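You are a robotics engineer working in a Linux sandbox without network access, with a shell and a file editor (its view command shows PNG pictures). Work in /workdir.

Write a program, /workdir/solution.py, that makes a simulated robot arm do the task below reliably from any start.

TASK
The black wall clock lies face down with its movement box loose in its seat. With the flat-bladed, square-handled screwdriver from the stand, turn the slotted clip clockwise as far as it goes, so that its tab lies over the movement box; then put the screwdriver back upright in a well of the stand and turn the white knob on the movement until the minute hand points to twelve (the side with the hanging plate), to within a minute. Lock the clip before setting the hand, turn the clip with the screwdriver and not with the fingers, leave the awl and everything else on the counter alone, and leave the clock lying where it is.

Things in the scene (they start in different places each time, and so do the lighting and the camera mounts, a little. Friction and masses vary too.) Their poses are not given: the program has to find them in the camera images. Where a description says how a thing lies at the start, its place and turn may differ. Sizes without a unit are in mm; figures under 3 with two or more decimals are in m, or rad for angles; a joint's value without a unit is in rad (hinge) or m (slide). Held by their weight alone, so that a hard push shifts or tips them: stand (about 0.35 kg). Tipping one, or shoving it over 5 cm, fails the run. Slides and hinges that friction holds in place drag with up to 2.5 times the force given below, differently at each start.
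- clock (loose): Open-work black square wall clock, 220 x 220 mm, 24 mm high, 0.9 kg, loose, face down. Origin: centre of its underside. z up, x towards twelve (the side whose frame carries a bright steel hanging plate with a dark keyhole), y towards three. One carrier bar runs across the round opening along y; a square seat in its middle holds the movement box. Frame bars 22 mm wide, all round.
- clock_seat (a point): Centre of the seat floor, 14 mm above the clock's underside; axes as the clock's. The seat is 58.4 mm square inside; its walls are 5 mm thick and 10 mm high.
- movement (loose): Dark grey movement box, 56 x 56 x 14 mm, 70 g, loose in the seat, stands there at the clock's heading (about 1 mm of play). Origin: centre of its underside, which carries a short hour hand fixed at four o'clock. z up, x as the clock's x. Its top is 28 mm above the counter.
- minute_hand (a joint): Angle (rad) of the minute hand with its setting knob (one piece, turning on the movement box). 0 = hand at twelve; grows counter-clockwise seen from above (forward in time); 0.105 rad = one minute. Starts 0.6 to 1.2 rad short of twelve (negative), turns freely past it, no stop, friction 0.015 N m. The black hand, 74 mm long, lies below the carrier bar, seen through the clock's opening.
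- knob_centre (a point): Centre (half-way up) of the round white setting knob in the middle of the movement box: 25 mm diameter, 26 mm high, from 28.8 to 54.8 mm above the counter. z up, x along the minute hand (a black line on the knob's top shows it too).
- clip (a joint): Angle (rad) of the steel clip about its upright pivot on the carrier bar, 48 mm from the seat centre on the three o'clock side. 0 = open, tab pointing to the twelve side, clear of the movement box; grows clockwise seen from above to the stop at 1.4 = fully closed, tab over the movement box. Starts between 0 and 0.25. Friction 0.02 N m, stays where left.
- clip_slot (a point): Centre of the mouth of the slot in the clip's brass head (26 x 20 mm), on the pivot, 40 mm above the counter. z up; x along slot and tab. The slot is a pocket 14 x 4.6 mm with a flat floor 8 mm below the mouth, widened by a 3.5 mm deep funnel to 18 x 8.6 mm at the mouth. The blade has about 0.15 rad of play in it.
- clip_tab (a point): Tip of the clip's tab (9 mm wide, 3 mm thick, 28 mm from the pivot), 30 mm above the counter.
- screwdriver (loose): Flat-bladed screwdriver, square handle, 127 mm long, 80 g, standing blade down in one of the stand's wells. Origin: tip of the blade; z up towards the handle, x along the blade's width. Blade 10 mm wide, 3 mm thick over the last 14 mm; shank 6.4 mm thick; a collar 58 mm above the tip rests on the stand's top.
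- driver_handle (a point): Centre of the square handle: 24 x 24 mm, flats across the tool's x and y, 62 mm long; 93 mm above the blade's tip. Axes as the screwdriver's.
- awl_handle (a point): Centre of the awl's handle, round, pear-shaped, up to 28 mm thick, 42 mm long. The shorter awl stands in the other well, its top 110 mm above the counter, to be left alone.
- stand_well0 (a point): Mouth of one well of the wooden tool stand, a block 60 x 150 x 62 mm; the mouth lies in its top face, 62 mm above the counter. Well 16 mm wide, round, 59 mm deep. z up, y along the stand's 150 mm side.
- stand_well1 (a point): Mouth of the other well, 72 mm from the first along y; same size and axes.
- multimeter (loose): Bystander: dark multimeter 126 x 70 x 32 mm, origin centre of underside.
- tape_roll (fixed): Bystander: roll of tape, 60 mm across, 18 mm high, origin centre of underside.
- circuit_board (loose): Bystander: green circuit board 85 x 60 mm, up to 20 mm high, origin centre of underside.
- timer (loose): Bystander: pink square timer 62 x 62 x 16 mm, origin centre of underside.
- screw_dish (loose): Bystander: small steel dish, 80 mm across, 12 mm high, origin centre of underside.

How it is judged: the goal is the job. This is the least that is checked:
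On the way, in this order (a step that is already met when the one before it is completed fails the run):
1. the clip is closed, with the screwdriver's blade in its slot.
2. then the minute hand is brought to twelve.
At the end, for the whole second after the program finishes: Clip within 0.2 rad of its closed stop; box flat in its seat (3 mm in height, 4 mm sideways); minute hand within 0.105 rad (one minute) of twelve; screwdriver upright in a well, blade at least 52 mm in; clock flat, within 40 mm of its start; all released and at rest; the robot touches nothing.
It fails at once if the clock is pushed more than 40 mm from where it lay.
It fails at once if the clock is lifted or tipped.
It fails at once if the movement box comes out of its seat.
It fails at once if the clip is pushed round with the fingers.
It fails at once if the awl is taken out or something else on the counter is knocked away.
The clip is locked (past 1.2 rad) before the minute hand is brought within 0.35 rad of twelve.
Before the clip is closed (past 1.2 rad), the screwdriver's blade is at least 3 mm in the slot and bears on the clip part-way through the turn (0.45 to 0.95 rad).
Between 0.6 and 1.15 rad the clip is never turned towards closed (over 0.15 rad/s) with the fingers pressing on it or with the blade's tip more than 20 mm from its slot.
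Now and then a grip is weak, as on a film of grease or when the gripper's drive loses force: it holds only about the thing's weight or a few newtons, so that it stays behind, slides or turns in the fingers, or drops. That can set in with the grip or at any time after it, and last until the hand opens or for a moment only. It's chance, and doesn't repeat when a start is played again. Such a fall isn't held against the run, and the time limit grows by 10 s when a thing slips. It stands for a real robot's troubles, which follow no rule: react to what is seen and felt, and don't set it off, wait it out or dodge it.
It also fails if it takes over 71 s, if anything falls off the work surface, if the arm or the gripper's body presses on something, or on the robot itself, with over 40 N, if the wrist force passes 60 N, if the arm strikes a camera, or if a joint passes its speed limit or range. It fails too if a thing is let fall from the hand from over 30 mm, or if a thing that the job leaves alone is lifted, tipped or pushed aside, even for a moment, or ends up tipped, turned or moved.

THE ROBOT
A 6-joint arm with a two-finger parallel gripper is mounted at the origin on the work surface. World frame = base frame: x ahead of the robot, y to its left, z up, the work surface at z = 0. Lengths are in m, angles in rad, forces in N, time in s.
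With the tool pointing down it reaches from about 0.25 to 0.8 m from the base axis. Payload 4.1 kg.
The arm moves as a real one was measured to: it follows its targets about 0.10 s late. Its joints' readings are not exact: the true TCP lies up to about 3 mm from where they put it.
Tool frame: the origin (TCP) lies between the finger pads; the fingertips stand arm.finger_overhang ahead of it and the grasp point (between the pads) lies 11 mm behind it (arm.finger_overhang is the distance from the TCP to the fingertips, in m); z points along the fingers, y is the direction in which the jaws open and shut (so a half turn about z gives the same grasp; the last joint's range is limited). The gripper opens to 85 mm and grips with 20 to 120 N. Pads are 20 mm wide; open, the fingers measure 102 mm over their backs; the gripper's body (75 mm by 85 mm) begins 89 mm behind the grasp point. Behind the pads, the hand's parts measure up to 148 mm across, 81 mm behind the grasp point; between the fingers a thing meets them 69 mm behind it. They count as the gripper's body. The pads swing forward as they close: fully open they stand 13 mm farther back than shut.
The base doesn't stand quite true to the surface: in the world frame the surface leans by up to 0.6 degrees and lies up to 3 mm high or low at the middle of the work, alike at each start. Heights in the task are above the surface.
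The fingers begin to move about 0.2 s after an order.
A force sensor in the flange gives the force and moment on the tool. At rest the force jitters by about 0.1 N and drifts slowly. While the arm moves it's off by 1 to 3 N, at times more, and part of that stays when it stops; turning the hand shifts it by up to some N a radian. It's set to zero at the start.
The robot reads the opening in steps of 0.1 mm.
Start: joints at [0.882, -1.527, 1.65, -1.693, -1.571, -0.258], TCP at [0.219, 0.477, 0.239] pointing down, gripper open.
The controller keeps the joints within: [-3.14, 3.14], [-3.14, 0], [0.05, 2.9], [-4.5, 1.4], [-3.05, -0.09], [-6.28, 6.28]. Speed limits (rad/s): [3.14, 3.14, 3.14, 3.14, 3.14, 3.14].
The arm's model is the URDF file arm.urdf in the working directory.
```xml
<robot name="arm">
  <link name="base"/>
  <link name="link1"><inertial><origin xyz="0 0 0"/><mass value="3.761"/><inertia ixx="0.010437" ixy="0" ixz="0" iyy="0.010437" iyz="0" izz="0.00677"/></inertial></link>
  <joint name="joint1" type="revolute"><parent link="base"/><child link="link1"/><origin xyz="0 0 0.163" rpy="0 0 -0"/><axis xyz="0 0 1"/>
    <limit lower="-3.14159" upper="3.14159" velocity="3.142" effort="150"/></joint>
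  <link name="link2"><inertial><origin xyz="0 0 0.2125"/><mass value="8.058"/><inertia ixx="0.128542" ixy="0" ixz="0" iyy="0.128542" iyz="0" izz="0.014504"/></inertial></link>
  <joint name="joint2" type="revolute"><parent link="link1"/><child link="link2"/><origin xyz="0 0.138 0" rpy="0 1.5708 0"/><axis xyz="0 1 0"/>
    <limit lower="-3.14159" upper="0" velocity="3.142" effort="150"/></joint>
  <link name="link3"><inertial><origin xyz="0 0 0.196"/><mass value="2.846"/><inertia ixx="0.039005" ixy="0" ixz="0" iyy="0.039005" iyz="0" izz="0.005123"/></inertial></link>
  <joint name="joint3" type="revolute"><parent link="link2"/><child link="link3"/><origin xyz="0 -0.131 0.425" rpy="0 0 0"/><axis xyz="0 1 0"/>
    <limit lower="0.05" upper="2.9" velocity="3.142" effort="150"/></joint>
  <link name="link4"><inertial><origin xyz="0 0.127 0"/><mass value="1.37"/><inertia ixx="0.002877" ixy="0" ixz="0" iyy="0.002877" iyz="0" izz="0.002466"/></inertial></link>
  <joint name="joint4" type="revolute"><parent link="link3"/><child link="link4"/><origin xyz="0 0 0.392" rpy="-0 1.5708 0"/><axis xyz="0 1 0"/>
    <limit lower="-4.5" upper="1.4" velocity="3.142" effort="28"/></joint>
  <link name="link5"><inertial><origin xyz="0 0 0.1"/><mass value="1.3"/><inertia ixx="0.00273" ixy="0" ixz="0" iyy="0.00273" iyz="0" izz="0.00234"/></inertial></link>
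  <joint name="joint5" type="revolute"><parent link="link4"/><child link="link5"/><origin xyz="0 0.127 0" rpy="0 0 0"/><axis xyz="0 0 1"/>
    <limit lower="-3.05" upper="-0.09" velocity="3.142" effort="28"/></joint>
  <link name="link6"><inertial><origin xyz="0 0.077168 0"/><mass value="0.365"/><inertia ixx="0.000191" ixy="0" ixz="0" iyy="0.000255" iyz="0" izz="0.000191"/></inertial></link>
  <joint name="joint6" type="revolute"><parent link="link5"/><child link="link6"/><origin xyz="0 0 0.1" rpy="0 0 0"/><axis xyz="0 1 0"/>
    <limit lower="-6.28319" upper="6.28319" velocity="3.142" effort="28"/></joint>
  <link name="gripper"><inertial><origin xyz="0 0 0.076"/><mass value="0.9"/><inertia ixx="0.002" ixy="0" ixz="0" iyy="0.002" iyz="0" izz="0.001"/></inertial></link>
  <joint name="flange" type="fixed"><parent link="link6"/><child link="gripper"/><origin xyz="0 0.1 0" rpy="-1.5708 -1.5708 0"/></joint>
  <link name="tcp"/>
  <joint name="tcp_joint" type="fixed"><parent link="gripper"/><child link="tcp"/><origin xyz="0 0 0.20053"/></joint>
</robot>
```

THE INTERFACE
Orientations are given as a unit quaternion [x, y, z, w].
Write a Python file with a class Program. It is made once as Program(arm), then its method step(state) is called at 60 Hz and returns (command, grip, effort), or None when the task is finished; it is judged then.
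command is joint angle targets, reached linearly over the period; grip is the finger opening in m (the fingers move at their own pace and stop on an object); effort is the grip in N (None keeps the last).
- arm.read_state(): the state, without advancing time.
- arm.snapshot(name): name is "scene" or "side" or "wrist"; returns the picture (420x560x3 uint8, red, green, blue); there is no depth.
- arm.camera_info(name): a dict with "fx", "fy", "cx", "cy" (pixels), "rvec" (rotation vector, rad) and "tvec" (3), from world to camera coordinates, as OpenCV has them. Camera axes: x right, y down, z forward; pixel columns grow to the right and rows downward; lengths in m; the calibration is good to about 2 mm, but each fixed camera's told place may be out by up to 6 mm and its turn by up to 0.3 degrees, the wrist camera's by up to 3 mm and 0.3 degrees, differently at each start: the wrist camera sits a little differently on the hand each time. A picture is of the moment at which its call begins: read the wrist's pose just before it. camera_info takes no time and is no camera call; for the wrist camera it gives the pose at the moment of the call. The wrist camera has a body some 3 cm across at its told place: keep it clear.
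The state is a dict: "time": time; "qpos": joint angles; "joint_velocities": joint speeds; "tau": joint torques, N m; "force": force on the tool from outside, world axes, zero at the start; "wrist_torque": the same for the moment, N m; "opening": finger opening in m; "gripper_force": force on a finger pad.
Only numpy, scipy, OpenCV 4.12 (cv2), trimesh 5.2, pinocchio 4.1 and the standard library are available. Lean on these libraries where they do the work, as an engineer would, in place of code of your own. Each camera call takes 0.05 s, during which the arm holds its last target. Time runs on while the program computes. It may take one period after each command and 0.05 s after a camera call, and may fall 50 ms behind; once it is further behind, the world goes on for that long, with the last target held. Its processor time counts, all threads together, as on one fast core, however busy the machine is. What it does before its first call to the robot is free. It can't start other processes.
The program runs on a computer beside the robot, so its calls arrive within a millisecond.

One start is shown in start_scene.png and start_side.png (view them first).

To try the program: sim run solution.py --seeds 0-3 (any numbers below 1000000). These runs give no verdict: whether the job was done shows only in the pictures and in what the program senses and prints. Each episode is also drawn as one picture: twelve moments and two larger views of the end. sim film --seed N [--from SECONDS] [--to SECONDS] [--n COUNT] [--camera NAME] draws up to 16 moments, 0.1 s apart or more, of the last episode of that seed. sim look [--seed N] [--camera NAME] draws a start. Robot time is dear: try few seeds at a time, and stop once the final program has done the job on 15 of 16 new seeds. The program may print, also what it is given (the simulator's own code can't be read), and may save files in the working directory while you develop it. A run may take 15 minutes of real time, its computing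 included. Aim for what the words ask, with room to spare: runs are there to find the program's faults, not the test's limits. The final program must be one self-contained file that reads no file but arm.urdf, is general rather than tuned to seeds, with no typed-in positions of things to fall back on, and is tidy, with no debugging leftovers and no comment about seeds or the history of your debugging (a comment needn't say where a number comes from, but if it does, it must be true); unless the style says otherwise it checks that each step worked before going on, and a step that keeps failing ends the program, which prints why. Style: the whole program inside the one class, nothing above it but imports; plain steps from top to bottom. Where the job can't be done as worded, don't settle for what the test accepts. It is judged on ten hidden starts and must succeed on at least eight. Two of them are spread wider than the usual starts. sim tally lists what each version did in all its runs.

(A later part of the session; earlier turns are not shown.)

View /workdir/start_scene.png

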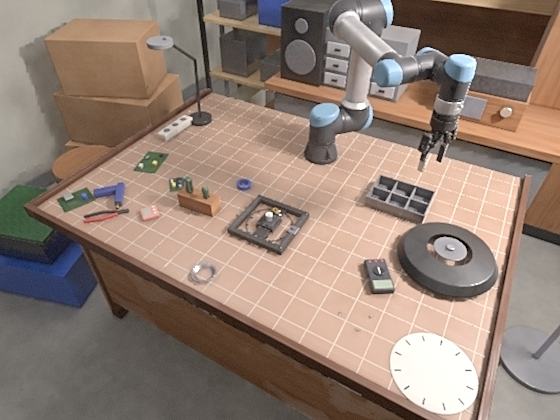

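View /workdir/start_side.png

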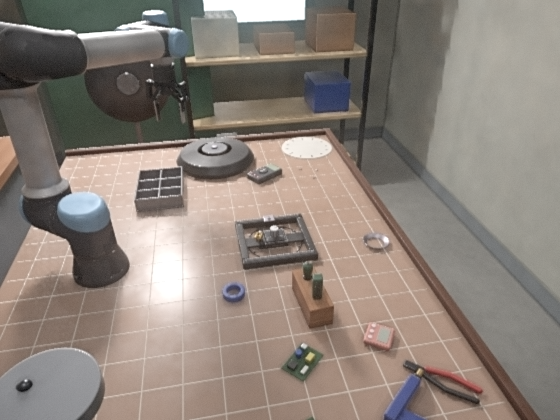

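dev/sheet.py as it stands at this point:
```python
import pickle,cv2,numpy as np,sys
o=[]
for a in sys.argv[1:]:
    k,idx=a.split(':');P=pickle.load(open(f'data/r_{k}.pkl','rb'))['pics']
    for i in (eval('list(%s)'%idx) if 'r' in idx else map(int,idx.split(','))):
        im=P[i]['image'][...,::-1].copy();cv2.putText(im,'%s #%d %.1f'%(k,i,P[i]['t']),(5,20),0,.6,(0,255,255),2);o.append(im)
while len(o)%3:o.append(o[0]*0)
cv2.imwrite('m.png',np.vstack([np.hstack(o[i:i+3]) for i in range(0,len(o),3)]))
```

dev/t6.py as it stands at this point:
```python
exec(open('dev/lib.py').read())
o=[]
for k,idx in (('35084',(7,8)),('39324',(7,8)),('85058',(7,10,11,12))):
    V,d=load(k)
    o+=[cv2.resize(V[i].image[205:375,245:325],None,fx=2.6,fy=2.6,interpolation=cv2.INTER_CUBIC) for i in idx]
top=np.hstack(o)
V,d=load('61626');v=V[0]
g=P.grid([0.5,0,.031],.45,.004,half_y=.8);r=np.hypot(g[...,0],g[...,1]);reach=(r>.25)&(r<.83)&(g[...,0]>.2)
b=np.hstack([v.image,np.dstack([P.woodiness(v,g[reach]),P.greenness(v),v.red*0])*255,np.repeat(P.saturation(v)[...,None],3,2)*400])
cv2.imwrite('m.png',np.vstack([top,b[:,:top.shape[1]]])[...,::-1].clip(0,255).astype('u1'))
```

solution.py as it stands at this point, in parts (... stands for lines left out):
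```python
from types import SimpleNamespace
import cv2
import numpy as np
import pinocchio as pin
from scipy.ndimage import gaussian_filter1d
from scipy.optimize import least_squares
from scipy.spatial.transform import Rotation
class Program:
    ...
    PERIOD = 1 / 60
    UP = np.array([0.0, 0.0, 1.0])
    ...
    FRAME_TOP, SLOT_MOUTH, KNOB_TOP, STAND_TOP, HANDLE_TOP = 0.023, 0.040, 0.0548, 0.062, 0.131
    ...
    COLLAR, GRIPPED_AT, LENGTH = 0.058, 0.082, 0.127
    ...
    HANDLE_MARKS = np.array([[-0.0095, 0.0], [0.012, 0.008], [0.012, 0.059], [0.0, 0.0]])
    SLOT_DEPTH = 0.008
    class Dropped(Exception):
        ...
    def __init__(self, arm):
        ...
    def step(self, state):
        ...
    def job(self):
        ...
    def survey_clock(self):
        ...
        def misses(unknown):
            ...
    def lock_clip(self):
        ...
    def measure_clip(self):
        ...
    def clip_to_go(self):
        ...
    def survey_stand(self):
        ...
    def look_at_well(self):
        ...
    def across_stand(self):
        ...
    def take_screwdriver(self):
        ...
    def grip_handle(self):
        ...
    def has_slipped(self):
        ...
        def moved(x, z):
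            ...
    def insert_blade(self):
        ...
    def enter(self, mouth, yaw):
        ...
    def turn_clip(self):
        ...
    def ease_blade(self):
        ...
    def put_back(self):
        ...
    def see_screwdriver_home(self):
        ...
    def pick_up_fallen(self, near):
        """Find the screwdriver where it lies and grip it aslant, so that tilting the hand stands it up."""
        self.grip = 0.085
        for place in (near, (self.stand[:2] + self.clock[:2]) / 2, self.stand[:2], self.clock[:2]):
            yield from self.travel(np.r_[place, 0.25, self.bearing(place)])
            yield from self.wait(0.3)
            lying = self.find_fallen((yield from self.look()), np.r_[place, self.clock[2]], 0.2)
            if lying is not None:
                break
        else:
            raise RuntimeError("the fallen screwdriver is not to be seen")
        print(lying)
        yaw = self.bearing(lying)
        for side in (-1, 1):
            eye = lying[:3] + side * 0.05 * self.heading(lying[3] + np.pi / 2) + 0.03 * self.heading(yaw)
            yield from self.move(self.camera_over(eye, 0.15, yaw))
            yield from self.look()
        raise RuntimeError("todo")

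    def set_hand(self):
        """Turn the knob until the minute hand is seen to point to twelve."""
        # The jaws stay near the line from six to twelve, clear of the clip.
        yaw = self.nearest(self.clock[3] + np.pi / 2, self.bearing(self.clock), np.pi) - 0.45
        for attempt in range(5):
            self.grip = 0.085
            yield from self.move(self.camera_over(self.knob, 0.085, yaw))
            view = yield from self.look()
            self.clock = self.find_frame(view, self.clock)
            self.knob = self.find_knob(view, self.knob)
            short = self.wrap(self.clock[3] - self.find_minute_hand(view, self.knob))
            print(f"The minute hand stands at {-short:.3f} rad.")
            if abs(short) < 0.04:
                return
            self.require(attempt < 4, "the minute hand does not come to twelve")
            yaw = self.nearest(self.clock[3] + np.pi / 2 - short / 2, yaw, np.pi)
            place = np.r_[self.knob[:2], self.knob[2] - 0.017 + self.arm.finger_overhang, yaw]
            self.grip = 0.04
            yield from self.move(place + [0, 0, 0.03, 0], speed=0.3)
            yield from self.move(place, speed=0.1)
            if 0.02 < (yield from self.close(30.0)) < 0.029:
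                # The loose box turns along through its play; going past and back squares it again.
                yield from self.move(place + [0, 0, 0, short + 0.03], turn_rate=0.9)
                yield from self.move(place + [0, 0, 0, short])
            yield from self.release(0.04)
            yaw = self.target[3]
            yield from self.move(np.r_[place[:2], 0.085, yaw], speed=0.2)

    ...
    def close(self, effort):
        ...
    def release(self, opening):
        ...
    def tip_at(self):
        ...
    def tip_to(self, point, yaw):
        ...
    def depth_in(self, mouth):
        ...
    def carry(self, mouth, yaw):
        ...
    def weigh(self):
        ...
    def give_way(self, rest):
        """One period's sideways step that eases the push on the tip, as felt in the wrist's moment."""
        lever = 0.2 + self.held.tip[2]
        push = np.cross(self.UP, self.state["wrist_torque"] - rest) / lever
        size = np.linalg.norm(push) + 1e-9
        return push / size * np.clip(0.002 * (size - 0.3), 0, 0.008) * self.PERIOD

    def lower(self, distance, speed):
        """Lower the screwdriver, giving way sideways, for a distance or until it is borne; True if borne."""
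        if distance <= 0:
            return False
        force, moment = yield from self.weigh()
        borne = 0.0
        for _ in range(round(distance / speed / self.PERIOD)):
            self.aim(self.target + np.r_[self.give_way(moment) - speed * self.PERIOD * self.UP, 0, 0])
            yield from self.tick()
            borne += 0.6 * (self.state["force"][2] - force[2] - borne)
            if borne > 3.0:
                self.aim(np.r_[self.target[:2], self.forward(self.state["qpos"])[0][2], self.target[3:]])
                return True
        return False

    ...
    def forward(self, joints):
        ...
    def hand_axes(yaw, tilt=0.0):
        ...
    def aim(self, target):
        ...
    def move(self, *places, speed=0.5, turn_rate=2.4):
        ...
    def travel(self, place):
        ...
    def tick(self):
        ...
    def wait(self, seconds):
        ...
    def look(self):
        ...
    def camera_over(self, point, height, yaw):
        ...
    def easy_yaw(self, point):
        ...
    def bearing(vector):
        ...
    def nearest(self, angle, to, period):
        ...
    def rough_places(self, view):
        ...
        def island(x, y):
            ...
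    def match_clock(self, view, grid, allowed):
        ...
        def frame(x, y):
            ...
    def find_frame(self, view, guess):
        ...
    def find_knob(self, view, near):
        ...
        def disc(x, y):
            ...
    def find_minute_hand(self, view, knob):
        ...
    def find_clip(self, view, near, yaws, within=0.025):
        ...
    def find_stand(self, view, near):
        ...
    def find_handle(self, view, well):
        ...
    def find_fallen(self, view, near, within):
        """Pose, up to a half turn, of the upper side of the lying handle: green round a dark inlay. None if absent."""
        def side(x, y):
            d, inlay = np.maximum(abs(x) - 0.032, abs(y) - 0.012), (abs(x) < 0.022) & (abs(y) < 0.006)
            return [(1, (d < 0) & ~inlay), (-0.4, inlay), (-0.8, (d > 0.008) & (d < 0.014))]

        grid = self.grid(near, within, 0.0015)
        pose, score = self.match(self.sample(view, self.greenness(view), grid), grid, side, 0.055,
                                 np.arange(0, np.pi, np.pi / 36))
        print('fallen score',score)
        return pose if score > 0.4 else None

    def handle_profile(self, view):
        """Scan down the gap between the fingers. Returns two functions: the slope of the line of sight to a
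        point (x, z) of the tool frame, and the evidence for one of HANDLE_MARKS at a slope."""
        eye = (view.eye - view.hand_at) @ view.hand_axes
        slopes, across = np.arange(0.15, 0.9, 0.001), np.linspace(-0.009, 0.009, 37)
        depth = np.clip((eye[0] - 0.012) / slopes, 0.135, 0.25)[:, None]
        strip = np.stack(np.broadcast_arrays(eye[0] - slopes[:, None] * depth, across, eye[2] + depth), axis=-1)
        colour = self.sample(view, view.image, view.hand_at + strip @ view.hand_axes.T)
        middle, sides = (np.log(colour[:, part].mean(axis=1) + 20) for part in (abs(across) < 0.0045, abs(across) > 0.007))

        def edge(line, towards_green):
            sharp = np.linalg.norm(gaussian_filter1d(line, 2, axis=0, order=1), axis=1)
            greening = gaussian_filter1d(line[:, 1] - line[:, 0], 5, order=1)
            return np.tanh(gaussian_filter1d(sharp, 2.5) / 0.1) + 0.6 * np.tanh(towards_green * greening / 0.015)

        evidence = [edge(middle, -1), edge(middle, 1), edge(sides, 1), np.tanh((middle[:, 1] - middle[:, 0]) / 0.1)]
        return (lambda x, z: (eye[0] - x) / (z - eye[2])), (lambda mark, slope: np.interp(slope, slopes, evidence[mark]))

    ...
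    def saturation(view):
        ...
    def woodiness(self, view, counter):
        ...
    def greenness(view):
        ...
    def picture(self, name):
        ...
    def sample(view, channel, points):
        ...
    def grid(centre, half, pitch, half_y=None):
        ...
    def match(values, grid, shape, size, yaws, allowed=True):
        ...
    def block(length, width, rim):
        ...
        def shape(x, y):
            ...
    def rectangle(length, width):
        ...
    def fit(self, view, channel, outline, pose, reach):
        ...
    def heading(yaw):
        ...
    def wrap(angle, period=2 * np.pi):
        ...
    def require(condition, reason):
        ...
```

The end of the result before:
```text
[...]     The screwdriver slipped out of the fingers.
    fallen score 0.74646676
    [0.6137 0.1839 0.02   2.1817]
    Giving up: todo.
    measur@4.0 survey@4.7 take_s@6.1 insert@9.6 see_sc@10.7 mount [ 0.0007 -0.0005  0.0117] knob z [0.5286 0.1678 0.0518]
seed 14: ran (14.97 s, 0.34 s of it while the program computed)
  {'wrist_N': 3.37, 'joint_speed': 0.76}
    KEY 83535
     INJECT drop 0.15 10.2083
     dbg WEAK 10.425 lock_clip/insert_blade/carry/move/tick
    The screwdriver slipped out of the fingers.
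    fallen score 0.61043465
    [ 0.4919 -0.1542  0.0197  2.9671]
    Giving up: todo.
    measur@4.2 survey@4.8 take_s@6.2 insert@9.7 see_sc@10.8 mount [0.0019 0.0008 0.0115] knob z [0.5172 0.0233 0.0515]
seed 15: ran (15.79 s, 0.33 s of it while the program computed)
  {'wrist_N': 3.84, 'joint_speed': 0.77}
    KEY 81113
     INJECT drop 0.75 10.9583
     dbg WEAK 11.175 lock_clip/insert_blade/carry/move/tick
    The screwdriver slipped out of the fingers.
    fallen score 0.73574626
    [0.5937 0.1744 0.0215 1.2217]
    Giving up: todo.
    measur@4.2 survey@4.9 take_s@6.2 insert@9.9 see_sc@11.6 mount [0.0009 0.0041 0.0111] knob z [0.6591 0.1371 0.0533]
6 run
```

```bash
cd /workdir; python3 dev/sheet.py 61626:-3,-1 68447:-3,-1 00634:-3,-1 51200:-3,-1 83535:-3,-1 81113:-3,-1
```

View /workdir/m.png

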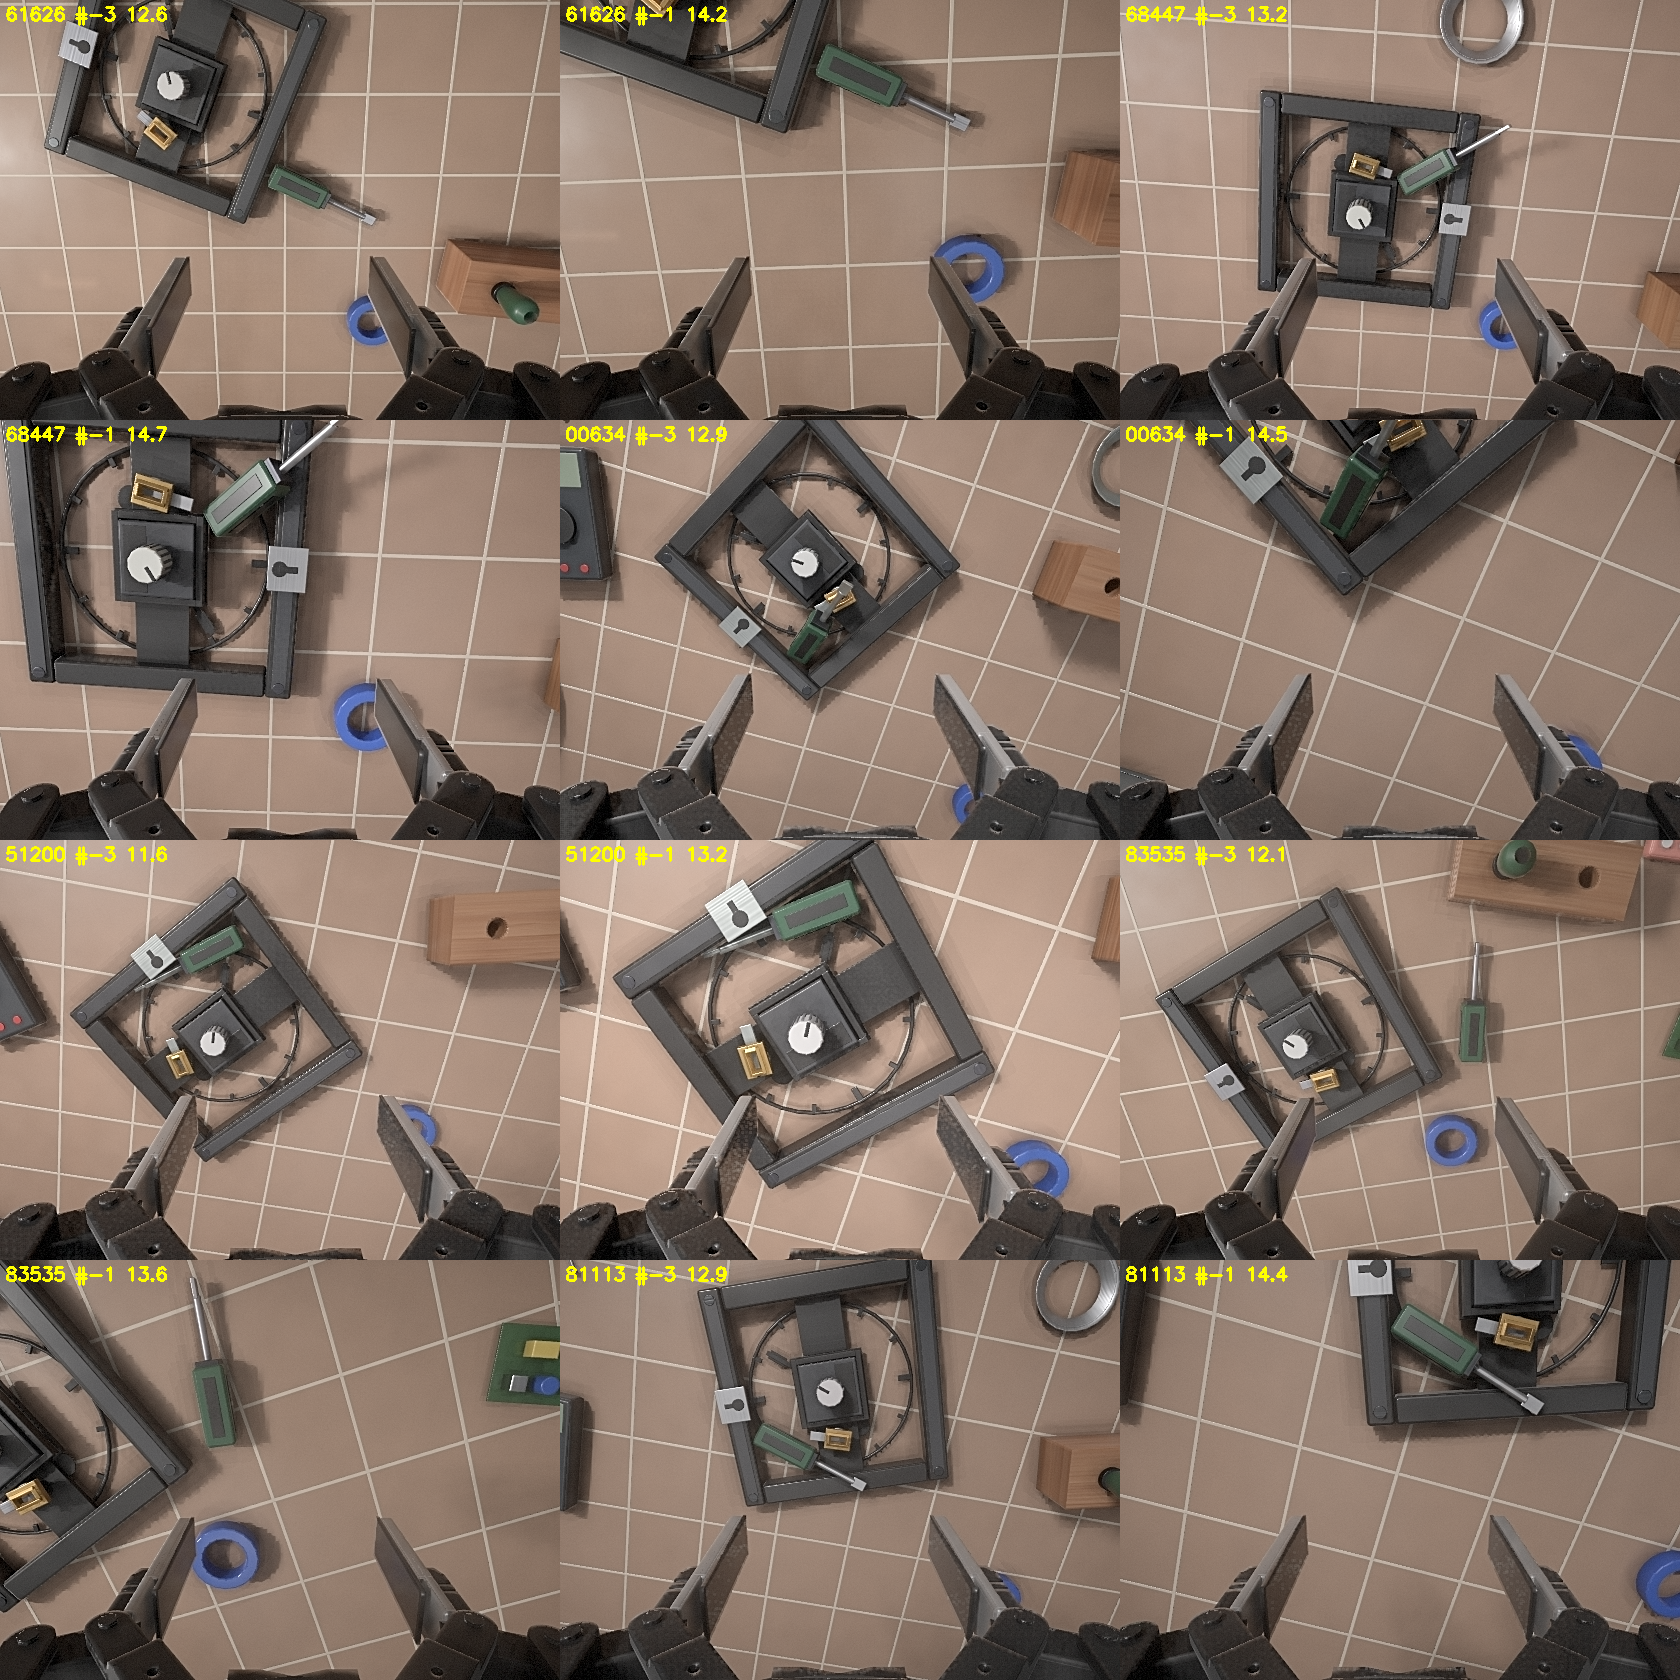

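```bash
cd /workdir; cat > dev/ed.py <<'E'
s=open('/workdir/solution.py').read()
def rep(a,b):
    global s
    assert s.count(a)==1,a
    s=s.replace(a,b)
def between(a,b,new):
    global s
    i=s.index(a);j=s.index(b,i);s=s[:i]+new+s[j:]
def save(): open('/workdir/solution.py','w').write(s)
E
python3 - <<'E'
exec(open('dev/ed.py').read())
between("        print(lying)","    def set_hand",'''        yaw, views = self.nearest(lying[3], self.bearing(lying), np.pi), []
        for side in (-1, 1):
            eye = lying[:3] + side * 0.06 * self.heading(yaw + np.pi / 2) + 0.04 * self.heading(yaw)
            yield from self.move(self.camera_over(eye, 0.135, yaw))
            views.append((yield from self.look()))
        middle, to_tip = self.find_axis(views, lying)

        pitch, yaw = np.arcsin(to_tip[2]), self.nearest(self.bearing(-to_tip), self.across_stand(), 2 * np.pi)
        self.require(pitch < 0.65, "the fallen screwdriver lies too steeply to be stood up")
        tilt = min(-0.37 - pitch, 0.0)
        at = middle + (0.014 if pitch > 0.1 else 0.006) * to_tip
        at[2] = max(at[2] - 0.002, self.clock[2] - self.FRAME_TOP + 0.017)
        self.grip = 0.037
        yield from self.move(np.r_[self.target[:2], 0.17, self.target[3]], np.r_[at[:2], 0.17, yaw, tilt])
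        yield from self.move(np.r_[at + 0.04 * self.UP, yaw, tilt], speed=0.25)
        if (yield from self.lower(0.04, 0.02)):
            yield from self.move(self.target + [0, 0, 0.002, 0, 0])
        if not 0.02 < (yield from self.close(80.0)) < 0.027:
            yield from self.release(0.037)
            raise self.Dropped
        tip = (middle + 0.095 * to_tip - self.target[:3]) @ self.hand_axes(yaw, tilt) * [1, 0, 1]
        self.held = SimpleNamespace(tip=tip, lean=-np.pi / 2 - pitch - tilt, marks=None)
        yield from self.move(self.target + [0, 0, 0.04, 0, 0], speed=0.08)

''')
rep("        print('fallen score',score)\n","")
rep("score > 0.4 else None","score > 0.35 else None")
rep("        lever = 0.2 + self.held.tip[2]\n","        lever = 0.2 + self.GRIPPED_AT\n")
rep("Lower the screwdriver, giving","Lower the hand, giving")
rep('''    def handle_profile''','''    def find_axis(self, views, near):
        """Middle of the lying handle and the direction to the blade, from a view from either side."""
        planes, off_sight = [], []
        for view in views:
            pose = self.find_fallen(view, near, 0.07)
            self.require(pose is not None, "the fallen screwdriver is partly hidden")
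            pose, _ = self.fit(view, self.greenness(view), self.rectangle(0.064, 0.026), pose, 0.005)
            sight = (pose[:3] - view.eye) / np.linalg.norm(pose[:3] - view.eye)
            planes.append(np.cross(sight, self.heading(pose[3])))
            off_sight.append(np.eye(3) - np.outer(sight, sight))
        middle = np.linalg.solve(sum(off_sight), sum(off @ view.eye for off, view in zip(off_sight, views)))
        axis = np.cross(*planes) / np.linalg.norm(np.cross(*planes))

        def shank_edges(direction):
            across = np.linspace(-0.008, 0.008, 41)[:, None] * self.heading(self.bearing(direction) + np.pi / 2)
            points = middle + np.linspace(0.042, 0.078, 30)[:, None, None] * direction + across
            steps = [np.median(np.diff(np.log(self.sample(view, view.image, points) + 20), axis=1), axis=0) for view in views]
            return sum(np.sqrt(abs(step[:20]).sum() * abs(step[20:]).sum()) for step in steps)

        self.dbg=shank_edges(axis),shank_edges(-axis)
        return middle, max(axis, -axis, key=shank_edges)

    def handle_profile''')
save()
E
cat > dev/t8.py <<'E'
exec(open('dev/lib.py').read())
O=[]
for k,l in {'61626':[0.5591,-0.0144,.018],'68447':[.6055,.025,.018],'00634':[.5277,.2059,.02],'51200':[.6137,.1839,.02],'83535':[.4919,-.1542,.02],'81113':[.5937,.1744,.02]}.items():
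    V,d=load(k);m,a=P.find_axis(V[-2:],np.array(l));print(k,m,a,P.dbg)
    v=V[-3];f=lambda p:((p-v.eye)@v.axes)[:2]/((p-v.eye)@v.axes)[2]*v.focal+v.centre
    c=f(m+.03*a);M=np.array([[3.5,0,250-3.5*c[0]],[0,3.5,250-3.5*c[1]]]);im=cv2.warpAffine(v.image,M,(500,500))
    for t in(-.032,0,.095):cv2.circle(im,tuple((M@np.r_[f(m+t*a),1]).astype(int).tolist()),3,(255,0,0),-1)
    O.append(im)
cv2.imwrite('m.png',np.vstack([np.hstack(O[:3]),np.hstack(O[3:])])[...,::-1].astype('u1'))
E
python3 dev/t8.py
```

View /workdir/m.png

```text
61626 [ 0.5587 -0.014   0.0165] [-0.426  -0.9043 -0.0261] (6.560583, 0.40042567)
68447 [0.606  0.0266 0.028 ] [ 0.5715 -0.7591  0.3115] (7.919032, 0.6513647)
00634 [0.5381 0.2039 0.0307] [ 0.8314 -0.1908  0.5218] (3.2665021, 0.3854317)
51200 [0.6138 0.1849 0.0203] [-0.587   0.8095 -0.013 ] (0.23963189, 5.9964046)
83535 [ 0.4918 -0.1549  0.0176] [ 0.9845 -0.1751  0.0097] (6.893388, 0.129882)
81113 [0.5944 0.1735 0.0254] [-0.2639 -0.9574  0.117 ] (9.091524, 0.28900886)
```

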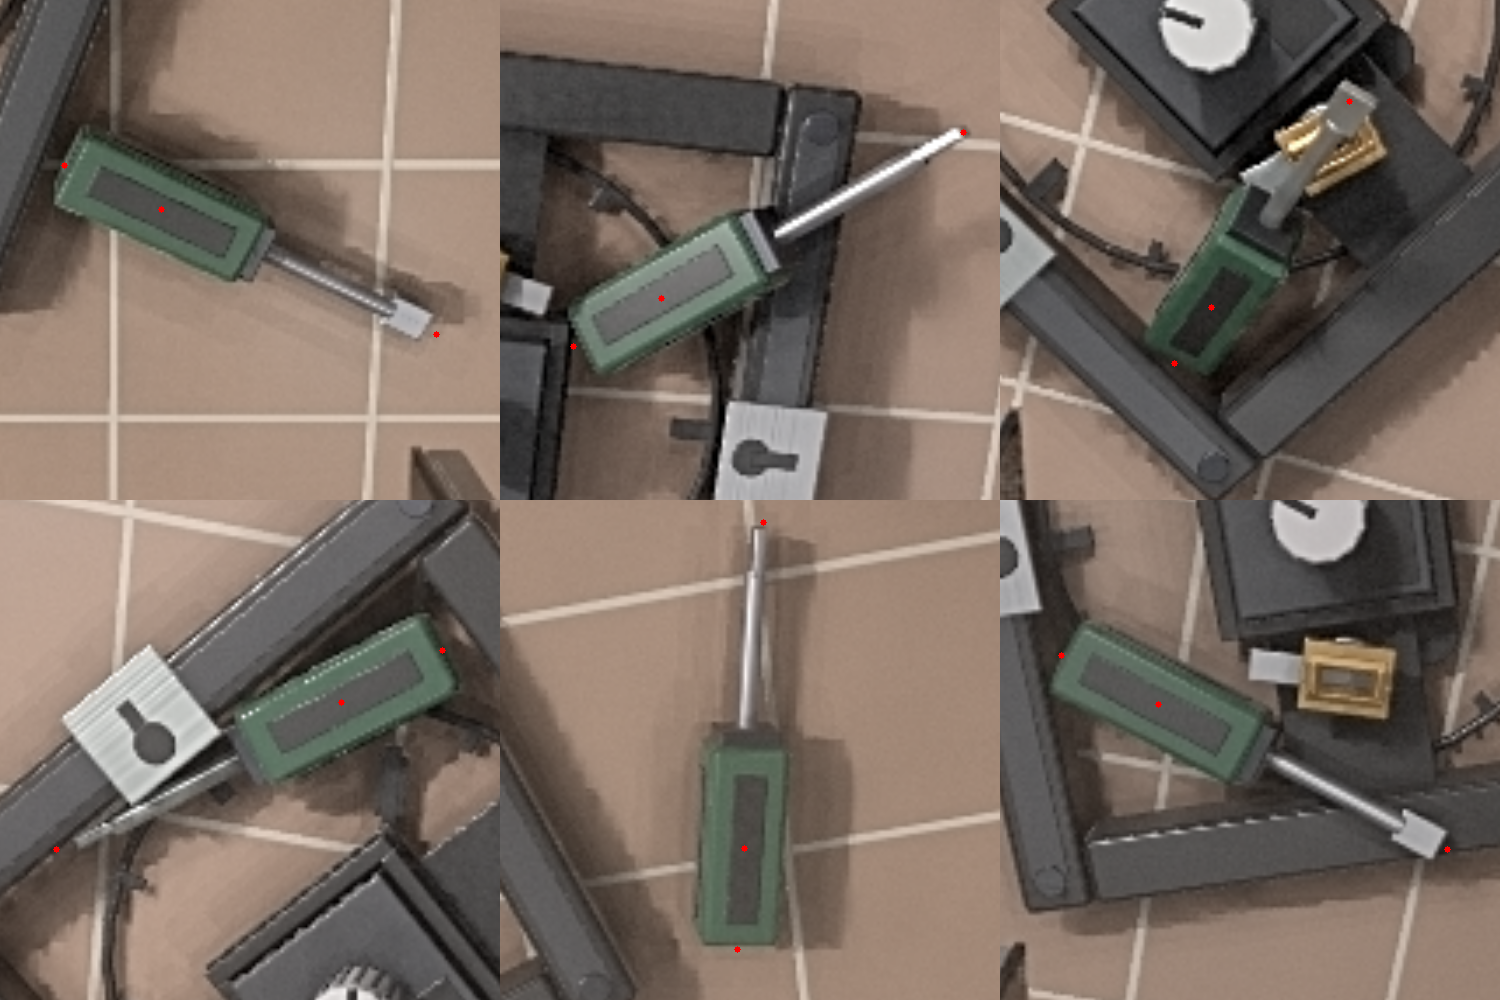

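```bash
cd /workdir; python3 - <<'E'
exec(open('dev/ed.py').read())
rep("        self.dbg=shank_edges(axis),shank_edges(-axis)\n","")
rep("np.linalg.norm(np.cross(*planes))\n","np.linalg.norm(np.cross(*planes))\n        middle -= 0.009 * (self.UP - axis[2] * axis)  # the green that is seen is mostly the upper side\n")
rep("middle + 0.095 * to_tip","middle + 0.093 * to_tip")
rep("self.rectangle(0.064, 0.026)","self.rectangle(0.062, 0.025)")
rep("abs(x) - 0.032","abs(x) - 0.031")
save()
E
cat > dev/kin.py <<'E'
exec(open('dev/lib.py').read())
q0=np.array([0.882,-1.527,1.65,-1.693,-1.571,-0.258])
lo=np.array([-3.14,-3.14,.05,-4.5,-3.05,-6.28]);hi=np.array([3.14,0,2.9,1.4,-.09,6.28])
rng=np.random.default_rng(0);bad=0;W=[]
for n in range(150):
    p=Program(SimpleNamespace(read_state=lambda:dict(qpos=q0,opening=.023)))
    p.stand=np.r_[rng.uniform(.42,.68),rng.uniform(-.4,-.1),.06,1.57+rng.uniform(-.6,.6)];p.well=p.stand[:3]
    at=np.r_[rng.uniform(.42,.72),rng.uniform(-.2,.3),.02];pitch=rng.choice([0,0,.15,.3,.55]);y0=rng.uniform(-3.14,3.14)
    yaw=p.nearest(y0,p.across_stand(),2*np.pi);tilt=-.37-pitch;Q=[];st=[0]
    def g():
        yield from p.move(np.r_[at[:2],.135,p.nearest(y0,p.bearing(at),np.pi)]);st[0]=1
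        yield from p.move(np.r_[p.target[:2],.17,p.target[3]],np.r_[at[:2],.17,yaw,tilt]);st[0]=2
        yield from p.move(np.r_[at,yaw,tilt],speed=.25);st[0]=3
        l=-np.pi/2-pitch-tilt;p.held=SimpleNamespace(tip=.087*np.array([np.sin(l),0,np.cos(l)]),lean=l,marks=None)
        yield from p.carry(p.well,p.across_stand());st[0]=4
        yield from p.move(p.tip_to(p.well-[0,0,.058],p.across_stand()),speed=.05);st[0]=5;p.clock=at
        yield from p.travel(np.r_[p.well[:2]-.08*p.heading(p.across_stand())[:2],.165,p.across_stand()])
    try:
        for _ in g():Q.append(p.joints)
        Q=np.array(Q);W.append(abs(np.diff(Q,axis=0)).max()*60)
        if (Q<lo).any() or (Q>hi).any():print('range',Q.min(0),Q.max(0),p.stand);bad+=1
    except RuntimeError as e: bad+=1;print(st,at,'r %.2f'%np.hypot(*at[:2]),pitch,round(yaw,2),(Q[-1]-Q[-2]).round(3)*60,Q[-1][2].round(2))
print(bad,np.percentile(W,[50,90,100]))
E
python3 dev/kin.py
```

```text
[1] [ 0.6648 -0.1986  0.02  ] r 0.69 0.55 2.24 [ 0.24 -0.72  1.92 -2.88 -0.72 -2.76] 1.36
[5] [0.679  0.0707 0.02  ] r 0.68 0.0 -0.49 [ 0.   -2.46  0.3   2.16 -0.   -0.  ] 2.95
[3] [0.5658 0.2447 0.02  ] r 0.62 0.0 2.73 [-0.6  -0.06  1.2  -2.88  0.54  2.1 ] 2.09
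[3] [ 0.5983 -0.031   0.02  ] r 0.60 0.3 2.45 [-0.48 -0.12  1.32 -2.94  0.54  1.92] 2.31
[5] [0.6698 0.1935 0.02  ] r 0.70 0.0 -1.64 [ 0.06 -2.52 -0.    3.   -0.12 -0.12] 2.74
[5] [0.4472 0.0902 0.02  ] r 0.46 0.3 -1.26 [ 0.   -2.82  0.06  2.88 -0.06 -0.12] 2.78
[3] [0.5476 0.1101 0.02  ] r 0.56 0.3 3.11 [-0.54 -0.36  1.44 -2.82  0.72  2.04] 2.29
[3] [0.4897 0.2009 0.02  ] r 0.53 0.0 2.66 [-0.42  0.06  1.08 -3.    0.54  2.16] 2.07
[1] [ 0.6993 -0.1797  0.02  ] r 0.72 0.55 0.72 [ 0.18  1.5  -2.64  2.16 -0.6   0.72] 0.26
[3] [0.6474 0.0564 0.02  ] r 0.65 0.3 -3.59 [-0.12 -0.6   1.62 -2.94 -0.36 -2.46] 2.1
[3] [0.5233 0.0151 0.02  ] r 0.52 0.55 0.39 [-0.12  1.2   0.72 -2.94 -0.12  0.42] 2.78
[3] [0.5858 0.097  0.02  ] r 0.59 0.15 2.19 [-0.24  0.12  1.08 -2.94  0.12  1.86] 2.3
[3] [ 0.6158 -0.0631  0.02  ] r 0.62 0.15 1.27 [-0.54  0.48  0.96 -2.88  0.24  1.26] 2.6
[3] [0.501  0.2316 0.02  ] r 0.55 0.15 2.39 [-0.12  0.42  0.72 -3.   -0.18  1.98] 2.15
[3] [ 0.577  -0.1555  0.02  ] r 0.60 0.55 3.03 [-0.36 -0.12  1.38 -2.94  0.9   1.98] 1.93
[1] [0.7135 0.0949 0.02  ] r 0.72 0.55 -1.96 [-0.42 -1.08  2.52 -3.    1.2   2.4 ] 1.37
[3] [0.6938 0.183  0.02  ] r 0.72 0.3 2.61 [-0.66 -0.06  1.32 -2.94  0.48  1.68] 2.41
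[1] [0.6807 0.117  0.02  ] r 0.69 0.55 -2.11 [-0.42 -0.96  2.28 -2.94  1.08  2.52] 1.52
[3] [0.6624 0.0444 0.02  ] r 0.66 0.15 -1.99 [-2.28  0.12  1.02 -1.62  2.94 -1.5 ] 2.67
[3] [0.6641 0.1014 0.02  ] r 0.67 0.55 0.97 [-0.    0.84 -2.58  1.74  0.   -0.  ] 0.19
[5] [0.6433 0.2259 0.02  ] r 0.68 0.15 -2.27 [ 0.06 -2.52 -0.    3.   -0.12 -0.18] 2.73
[5] [ 0.4482 -0.0043  0.02  ] r 0.45 0.55 -0.15 [ 0.06 -2.46 -0.18  2.94 -0.24 -0.24] 2.71
[3] [0.4321 0.1557 0.02  ] r 0.46 0.3 2.05 [-0.24  0.54  0.66 -2.94  0.36  1.68] 2.24
[1] [0.685  0.1946 0.02  ] r 0.71 0.55 0.36 [ 0.06  1.62 -3.    2.34 -0.18  0.18] 0.44
[1] [0.6339 0.1584 0.02  ] r 0.65 0.55 0.7 [ 0.12  1.56 -2.76  2.16 -0.3   0.42] 0.36
[3] [0.5955 0.0383 0.02  ] r 0.60 0.3 -1.53 [-0.66  0.72 -0.66  2.34  1.26 -2.94] 2.19
[3] [0.6131 0.1629 0.02  ] r 0.63 0.0 -2.62 [-2.04 -0.06  0.9  -1.38  2.88 -2.7 ] 2.3
[3] [0.4807 0.269  0.02  ] r 0.55 0.0 -2.54 [-1.26 -0.6   1.38 -2.82  0.9  -3.  ] 2.31
[3] [0.5269 0.0641 0.02  ] r 0.53 0.55 1.74 [-0.18  0.72  0.6  -2.94  0.36  1.5 ] 2.29
[3] [0.6216 0.1802 0.02  ] r 0.65 0.0 -2.45 [-2.28 -0.54  1.26 -1.74  2.88 -2.58] 2.47
[1] [0.6282 0.0927 0.02  ] r 0.64 0.55 0.13 [ 0.06  1.62 -2.88  2.22 -0.06  0.12] 0.38
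[1] [0.4694 0.2385 0.02  ] r 0.53 0.55 -2.84 [-0.12 -0.72  1.5  -2.76  0.24  2.94] 2.25
[3] [ 0.602  -0.1042  0.02  ] r 0.61 0.55 -2.4 [-1.14  0.3   0.06  1.8   1.92 -3.  ] 2.48
[3] [0.4425 0.0755 0.02  ] r 0.45 0.0 -2.72 [-0.36 -0.06  1.14 -3.    0.24 -2.4 ] 2.16
[3] [0.7157 0.014  0.02  ] r 0.72 0.0 -2.63 [-1.74  0.3   0.66 -1.2   3.   -1.92] 2.27
[5] [0.6521 0.0505 0.02  ] r 0.65 0.55 -1.99 [ 0.   -2.76  0.18  2.64 -0.   -0.  ] 2.84
[3] [0.4241 0.0169 0.02  ] r 0.42 0.0 0.72 [-0.06  1.08  0.54 -2.94 -0.06  1.08] 2.59
[3] [0.7199 0.188  0.02  ] r 0.74 0.3 2.08 [-0.78  0.42  1.08 -2.94  0.6   1.38] 2.51
[3] [0.5497 0.0561 0.02  ] r 0.55 0.0 1.76 [-0.54  0.36  0.9  -2.94  0.48  1.74] 2.32
[3] [ 0.6787 -0.0647  0.02  ] r 0.68 0.15 1.09 [-0.48  0.66  0.9  -2.94  0.24  1.08] 2.62
[3] [ 0.471  -0.1251  0.02  ] r 0.49 0.55 -2.66 [-0.48  0.66 -0.6   2.34  1.5  -3.  ] 2.27
[3] [0.4454 0.091  0.02  ] r 0.45 0.15 1.48 [-0.3   0.84  0.54 -2.88  0.66  1.5 ] 2.31
[1] [0.472  0.2257 0.02  ] r 0.52 0.55 -2.67 [-0.18 -0.72  1.62 -2.94  0.36  3.  ] 2.27
[1] [ 0.7111 -0.1643  0.02  ] r 0.73 0.55 1.77 [ 0.36 -1.08  2.64 -2.94 -1.14 -2.4 ] 0.96
[3] [ 0.4292 -0.1669  0.02  ] r 0.46 0.0 3.32 [-0.24 -0.42  1.74 -2.82  1.44  2.04] 1.55
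[3] [0.6412 0.2302 0.02  ] r 0.68 0.0 2.45 [-0.54  0.24  0.96 -2.94  0.12  1.98] 2.21
[3] [0.669  0.0619 0.02  ] r 0.67 0.0 2.87 [-0.6  -0.54  1.68 -2.88  0.72  2.1 ] 2.06
[3] [0.6487 0.2272 0.02  ] r 0.69 0.0 -2.31 [-2.22  0.24  0.96 -2.1   2.94 -1.8 ] 2.5
[3] [0.5595 0.1654 0.02  ] r 0.58 0.0 3.0 [-0.54  0.    1.26 -2.88  1.08  1.86] 2.03
[5] [0.4748 0.191  0.02  ] r 0.51 0.15 -1.43 [ 0.12 -2.16 -0.12  3.   -0.3  -0.42] 2.71
[1] [0.6518 0.1787 0.02  ] r 0.68 0.55 2.17 [ 0.36 -0.9   2.28 -3.   -1.14 -2.52] 1.25
[5] [0.5178 0.1672 0.02  ] r 0.54 0.0 -1.11 [ 0.   -2.76  0.    2.76 -0.   -0.  ] 2.86
[1] [0.507  0.2072 0.02  ] r 0.55 0.55 -2.58 [-0.3  -0.78  1.74 -2.94  0.54  2.88] 2.17
[1] [ 0.4919 -0.0647  0.02  ] r 0.50 0.55 2.77 [ 0.06 -0.54  1.5  -2.88 -0.12 -3.  ] 2.11
[3] [ 0.7129 -0.0176  0.02  ] r 0.71 0.0 -2.62 [-1.92  0.06  1.02 -1.86  2.94 -1.8 ] 2.42
[1] [0.4834 0.0046 0.02  ] r 0.48 0.55 -3.17 [-0.24 -0.9   1.56 -2.7   0.36  2.94] 2.38
[3] [ 0.6159 -0.1093  0.02  ] r 0.63 0.0 3.09 [-0.66 -0.54  1.86 -2.88  1.14  2.04] 2.0
[5] [0.5417 0.2346 0.02  ] r 0.59 0.15 -0.39 [ 0.   -2.64 -0.12  2.88 -0.12 -0.12] 2.75
[3] [0.6078 0.0485 0.02  ] r 0.61 0.15 2.43 [-0.42  0.06  1.14 -2.94  0.42  2.04] 2.07
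[3] [0.5554 0.2007 0.02  ] r 0.59 0.0 2.1 [-0.42  0.54  0.72 -3.    0.66  1.86] 2.04
[1] [0.6175 0.0056 0.02  ] r 0.62 0.55 2.26 [ 0.3  -0.66  1.86 -2.94 -0.84 -2.76] 1.58
[1] [0.6328 0.1411 0.02  ] r 0.65 0.55 2.15 [ 0.36 -0.78  2.1  -2.94 -1.08 -2.58] 1.38
[1] [ 0.6867 -0.0166  0.02  ] r 0.69 0.55 0.03 [ 0.06  1.56 -2.82  2.22 -0.18  0.18] 0.44
[1] [0.5784 0.2267 0.02  ] r 0.62 0.55 -2.01 [-0.42 -0.9   2.04 -2.82  1.02  2.52] 1.8
[3] [0.552  0.1282 0.02  ] r 0.57 0.0 -3.06 [-0.48 -0.66  1.62 -2.94  0.18 -2.94] 2.09
[3] [0.6319 0.1404 0.02  ] r 0.65 0.15 -2.64 [-2.22 -0.18  0.9  -0.96  3.   -2.64] 2.41
[3] [0.5905 0.0518 0.02  ] r 0.59 0.3 0.8 [-0.6   1.44  0.84 -2.94  0.6   0.42] 2.85
[3] [0.6244 0.0011 0.02  ] r 0.62 0.55 1.08 [-0.3   0.9   0.84 -2.94 -0.06  0.84] 2.77
68 [2.5504 2.8791 2.9689]
```

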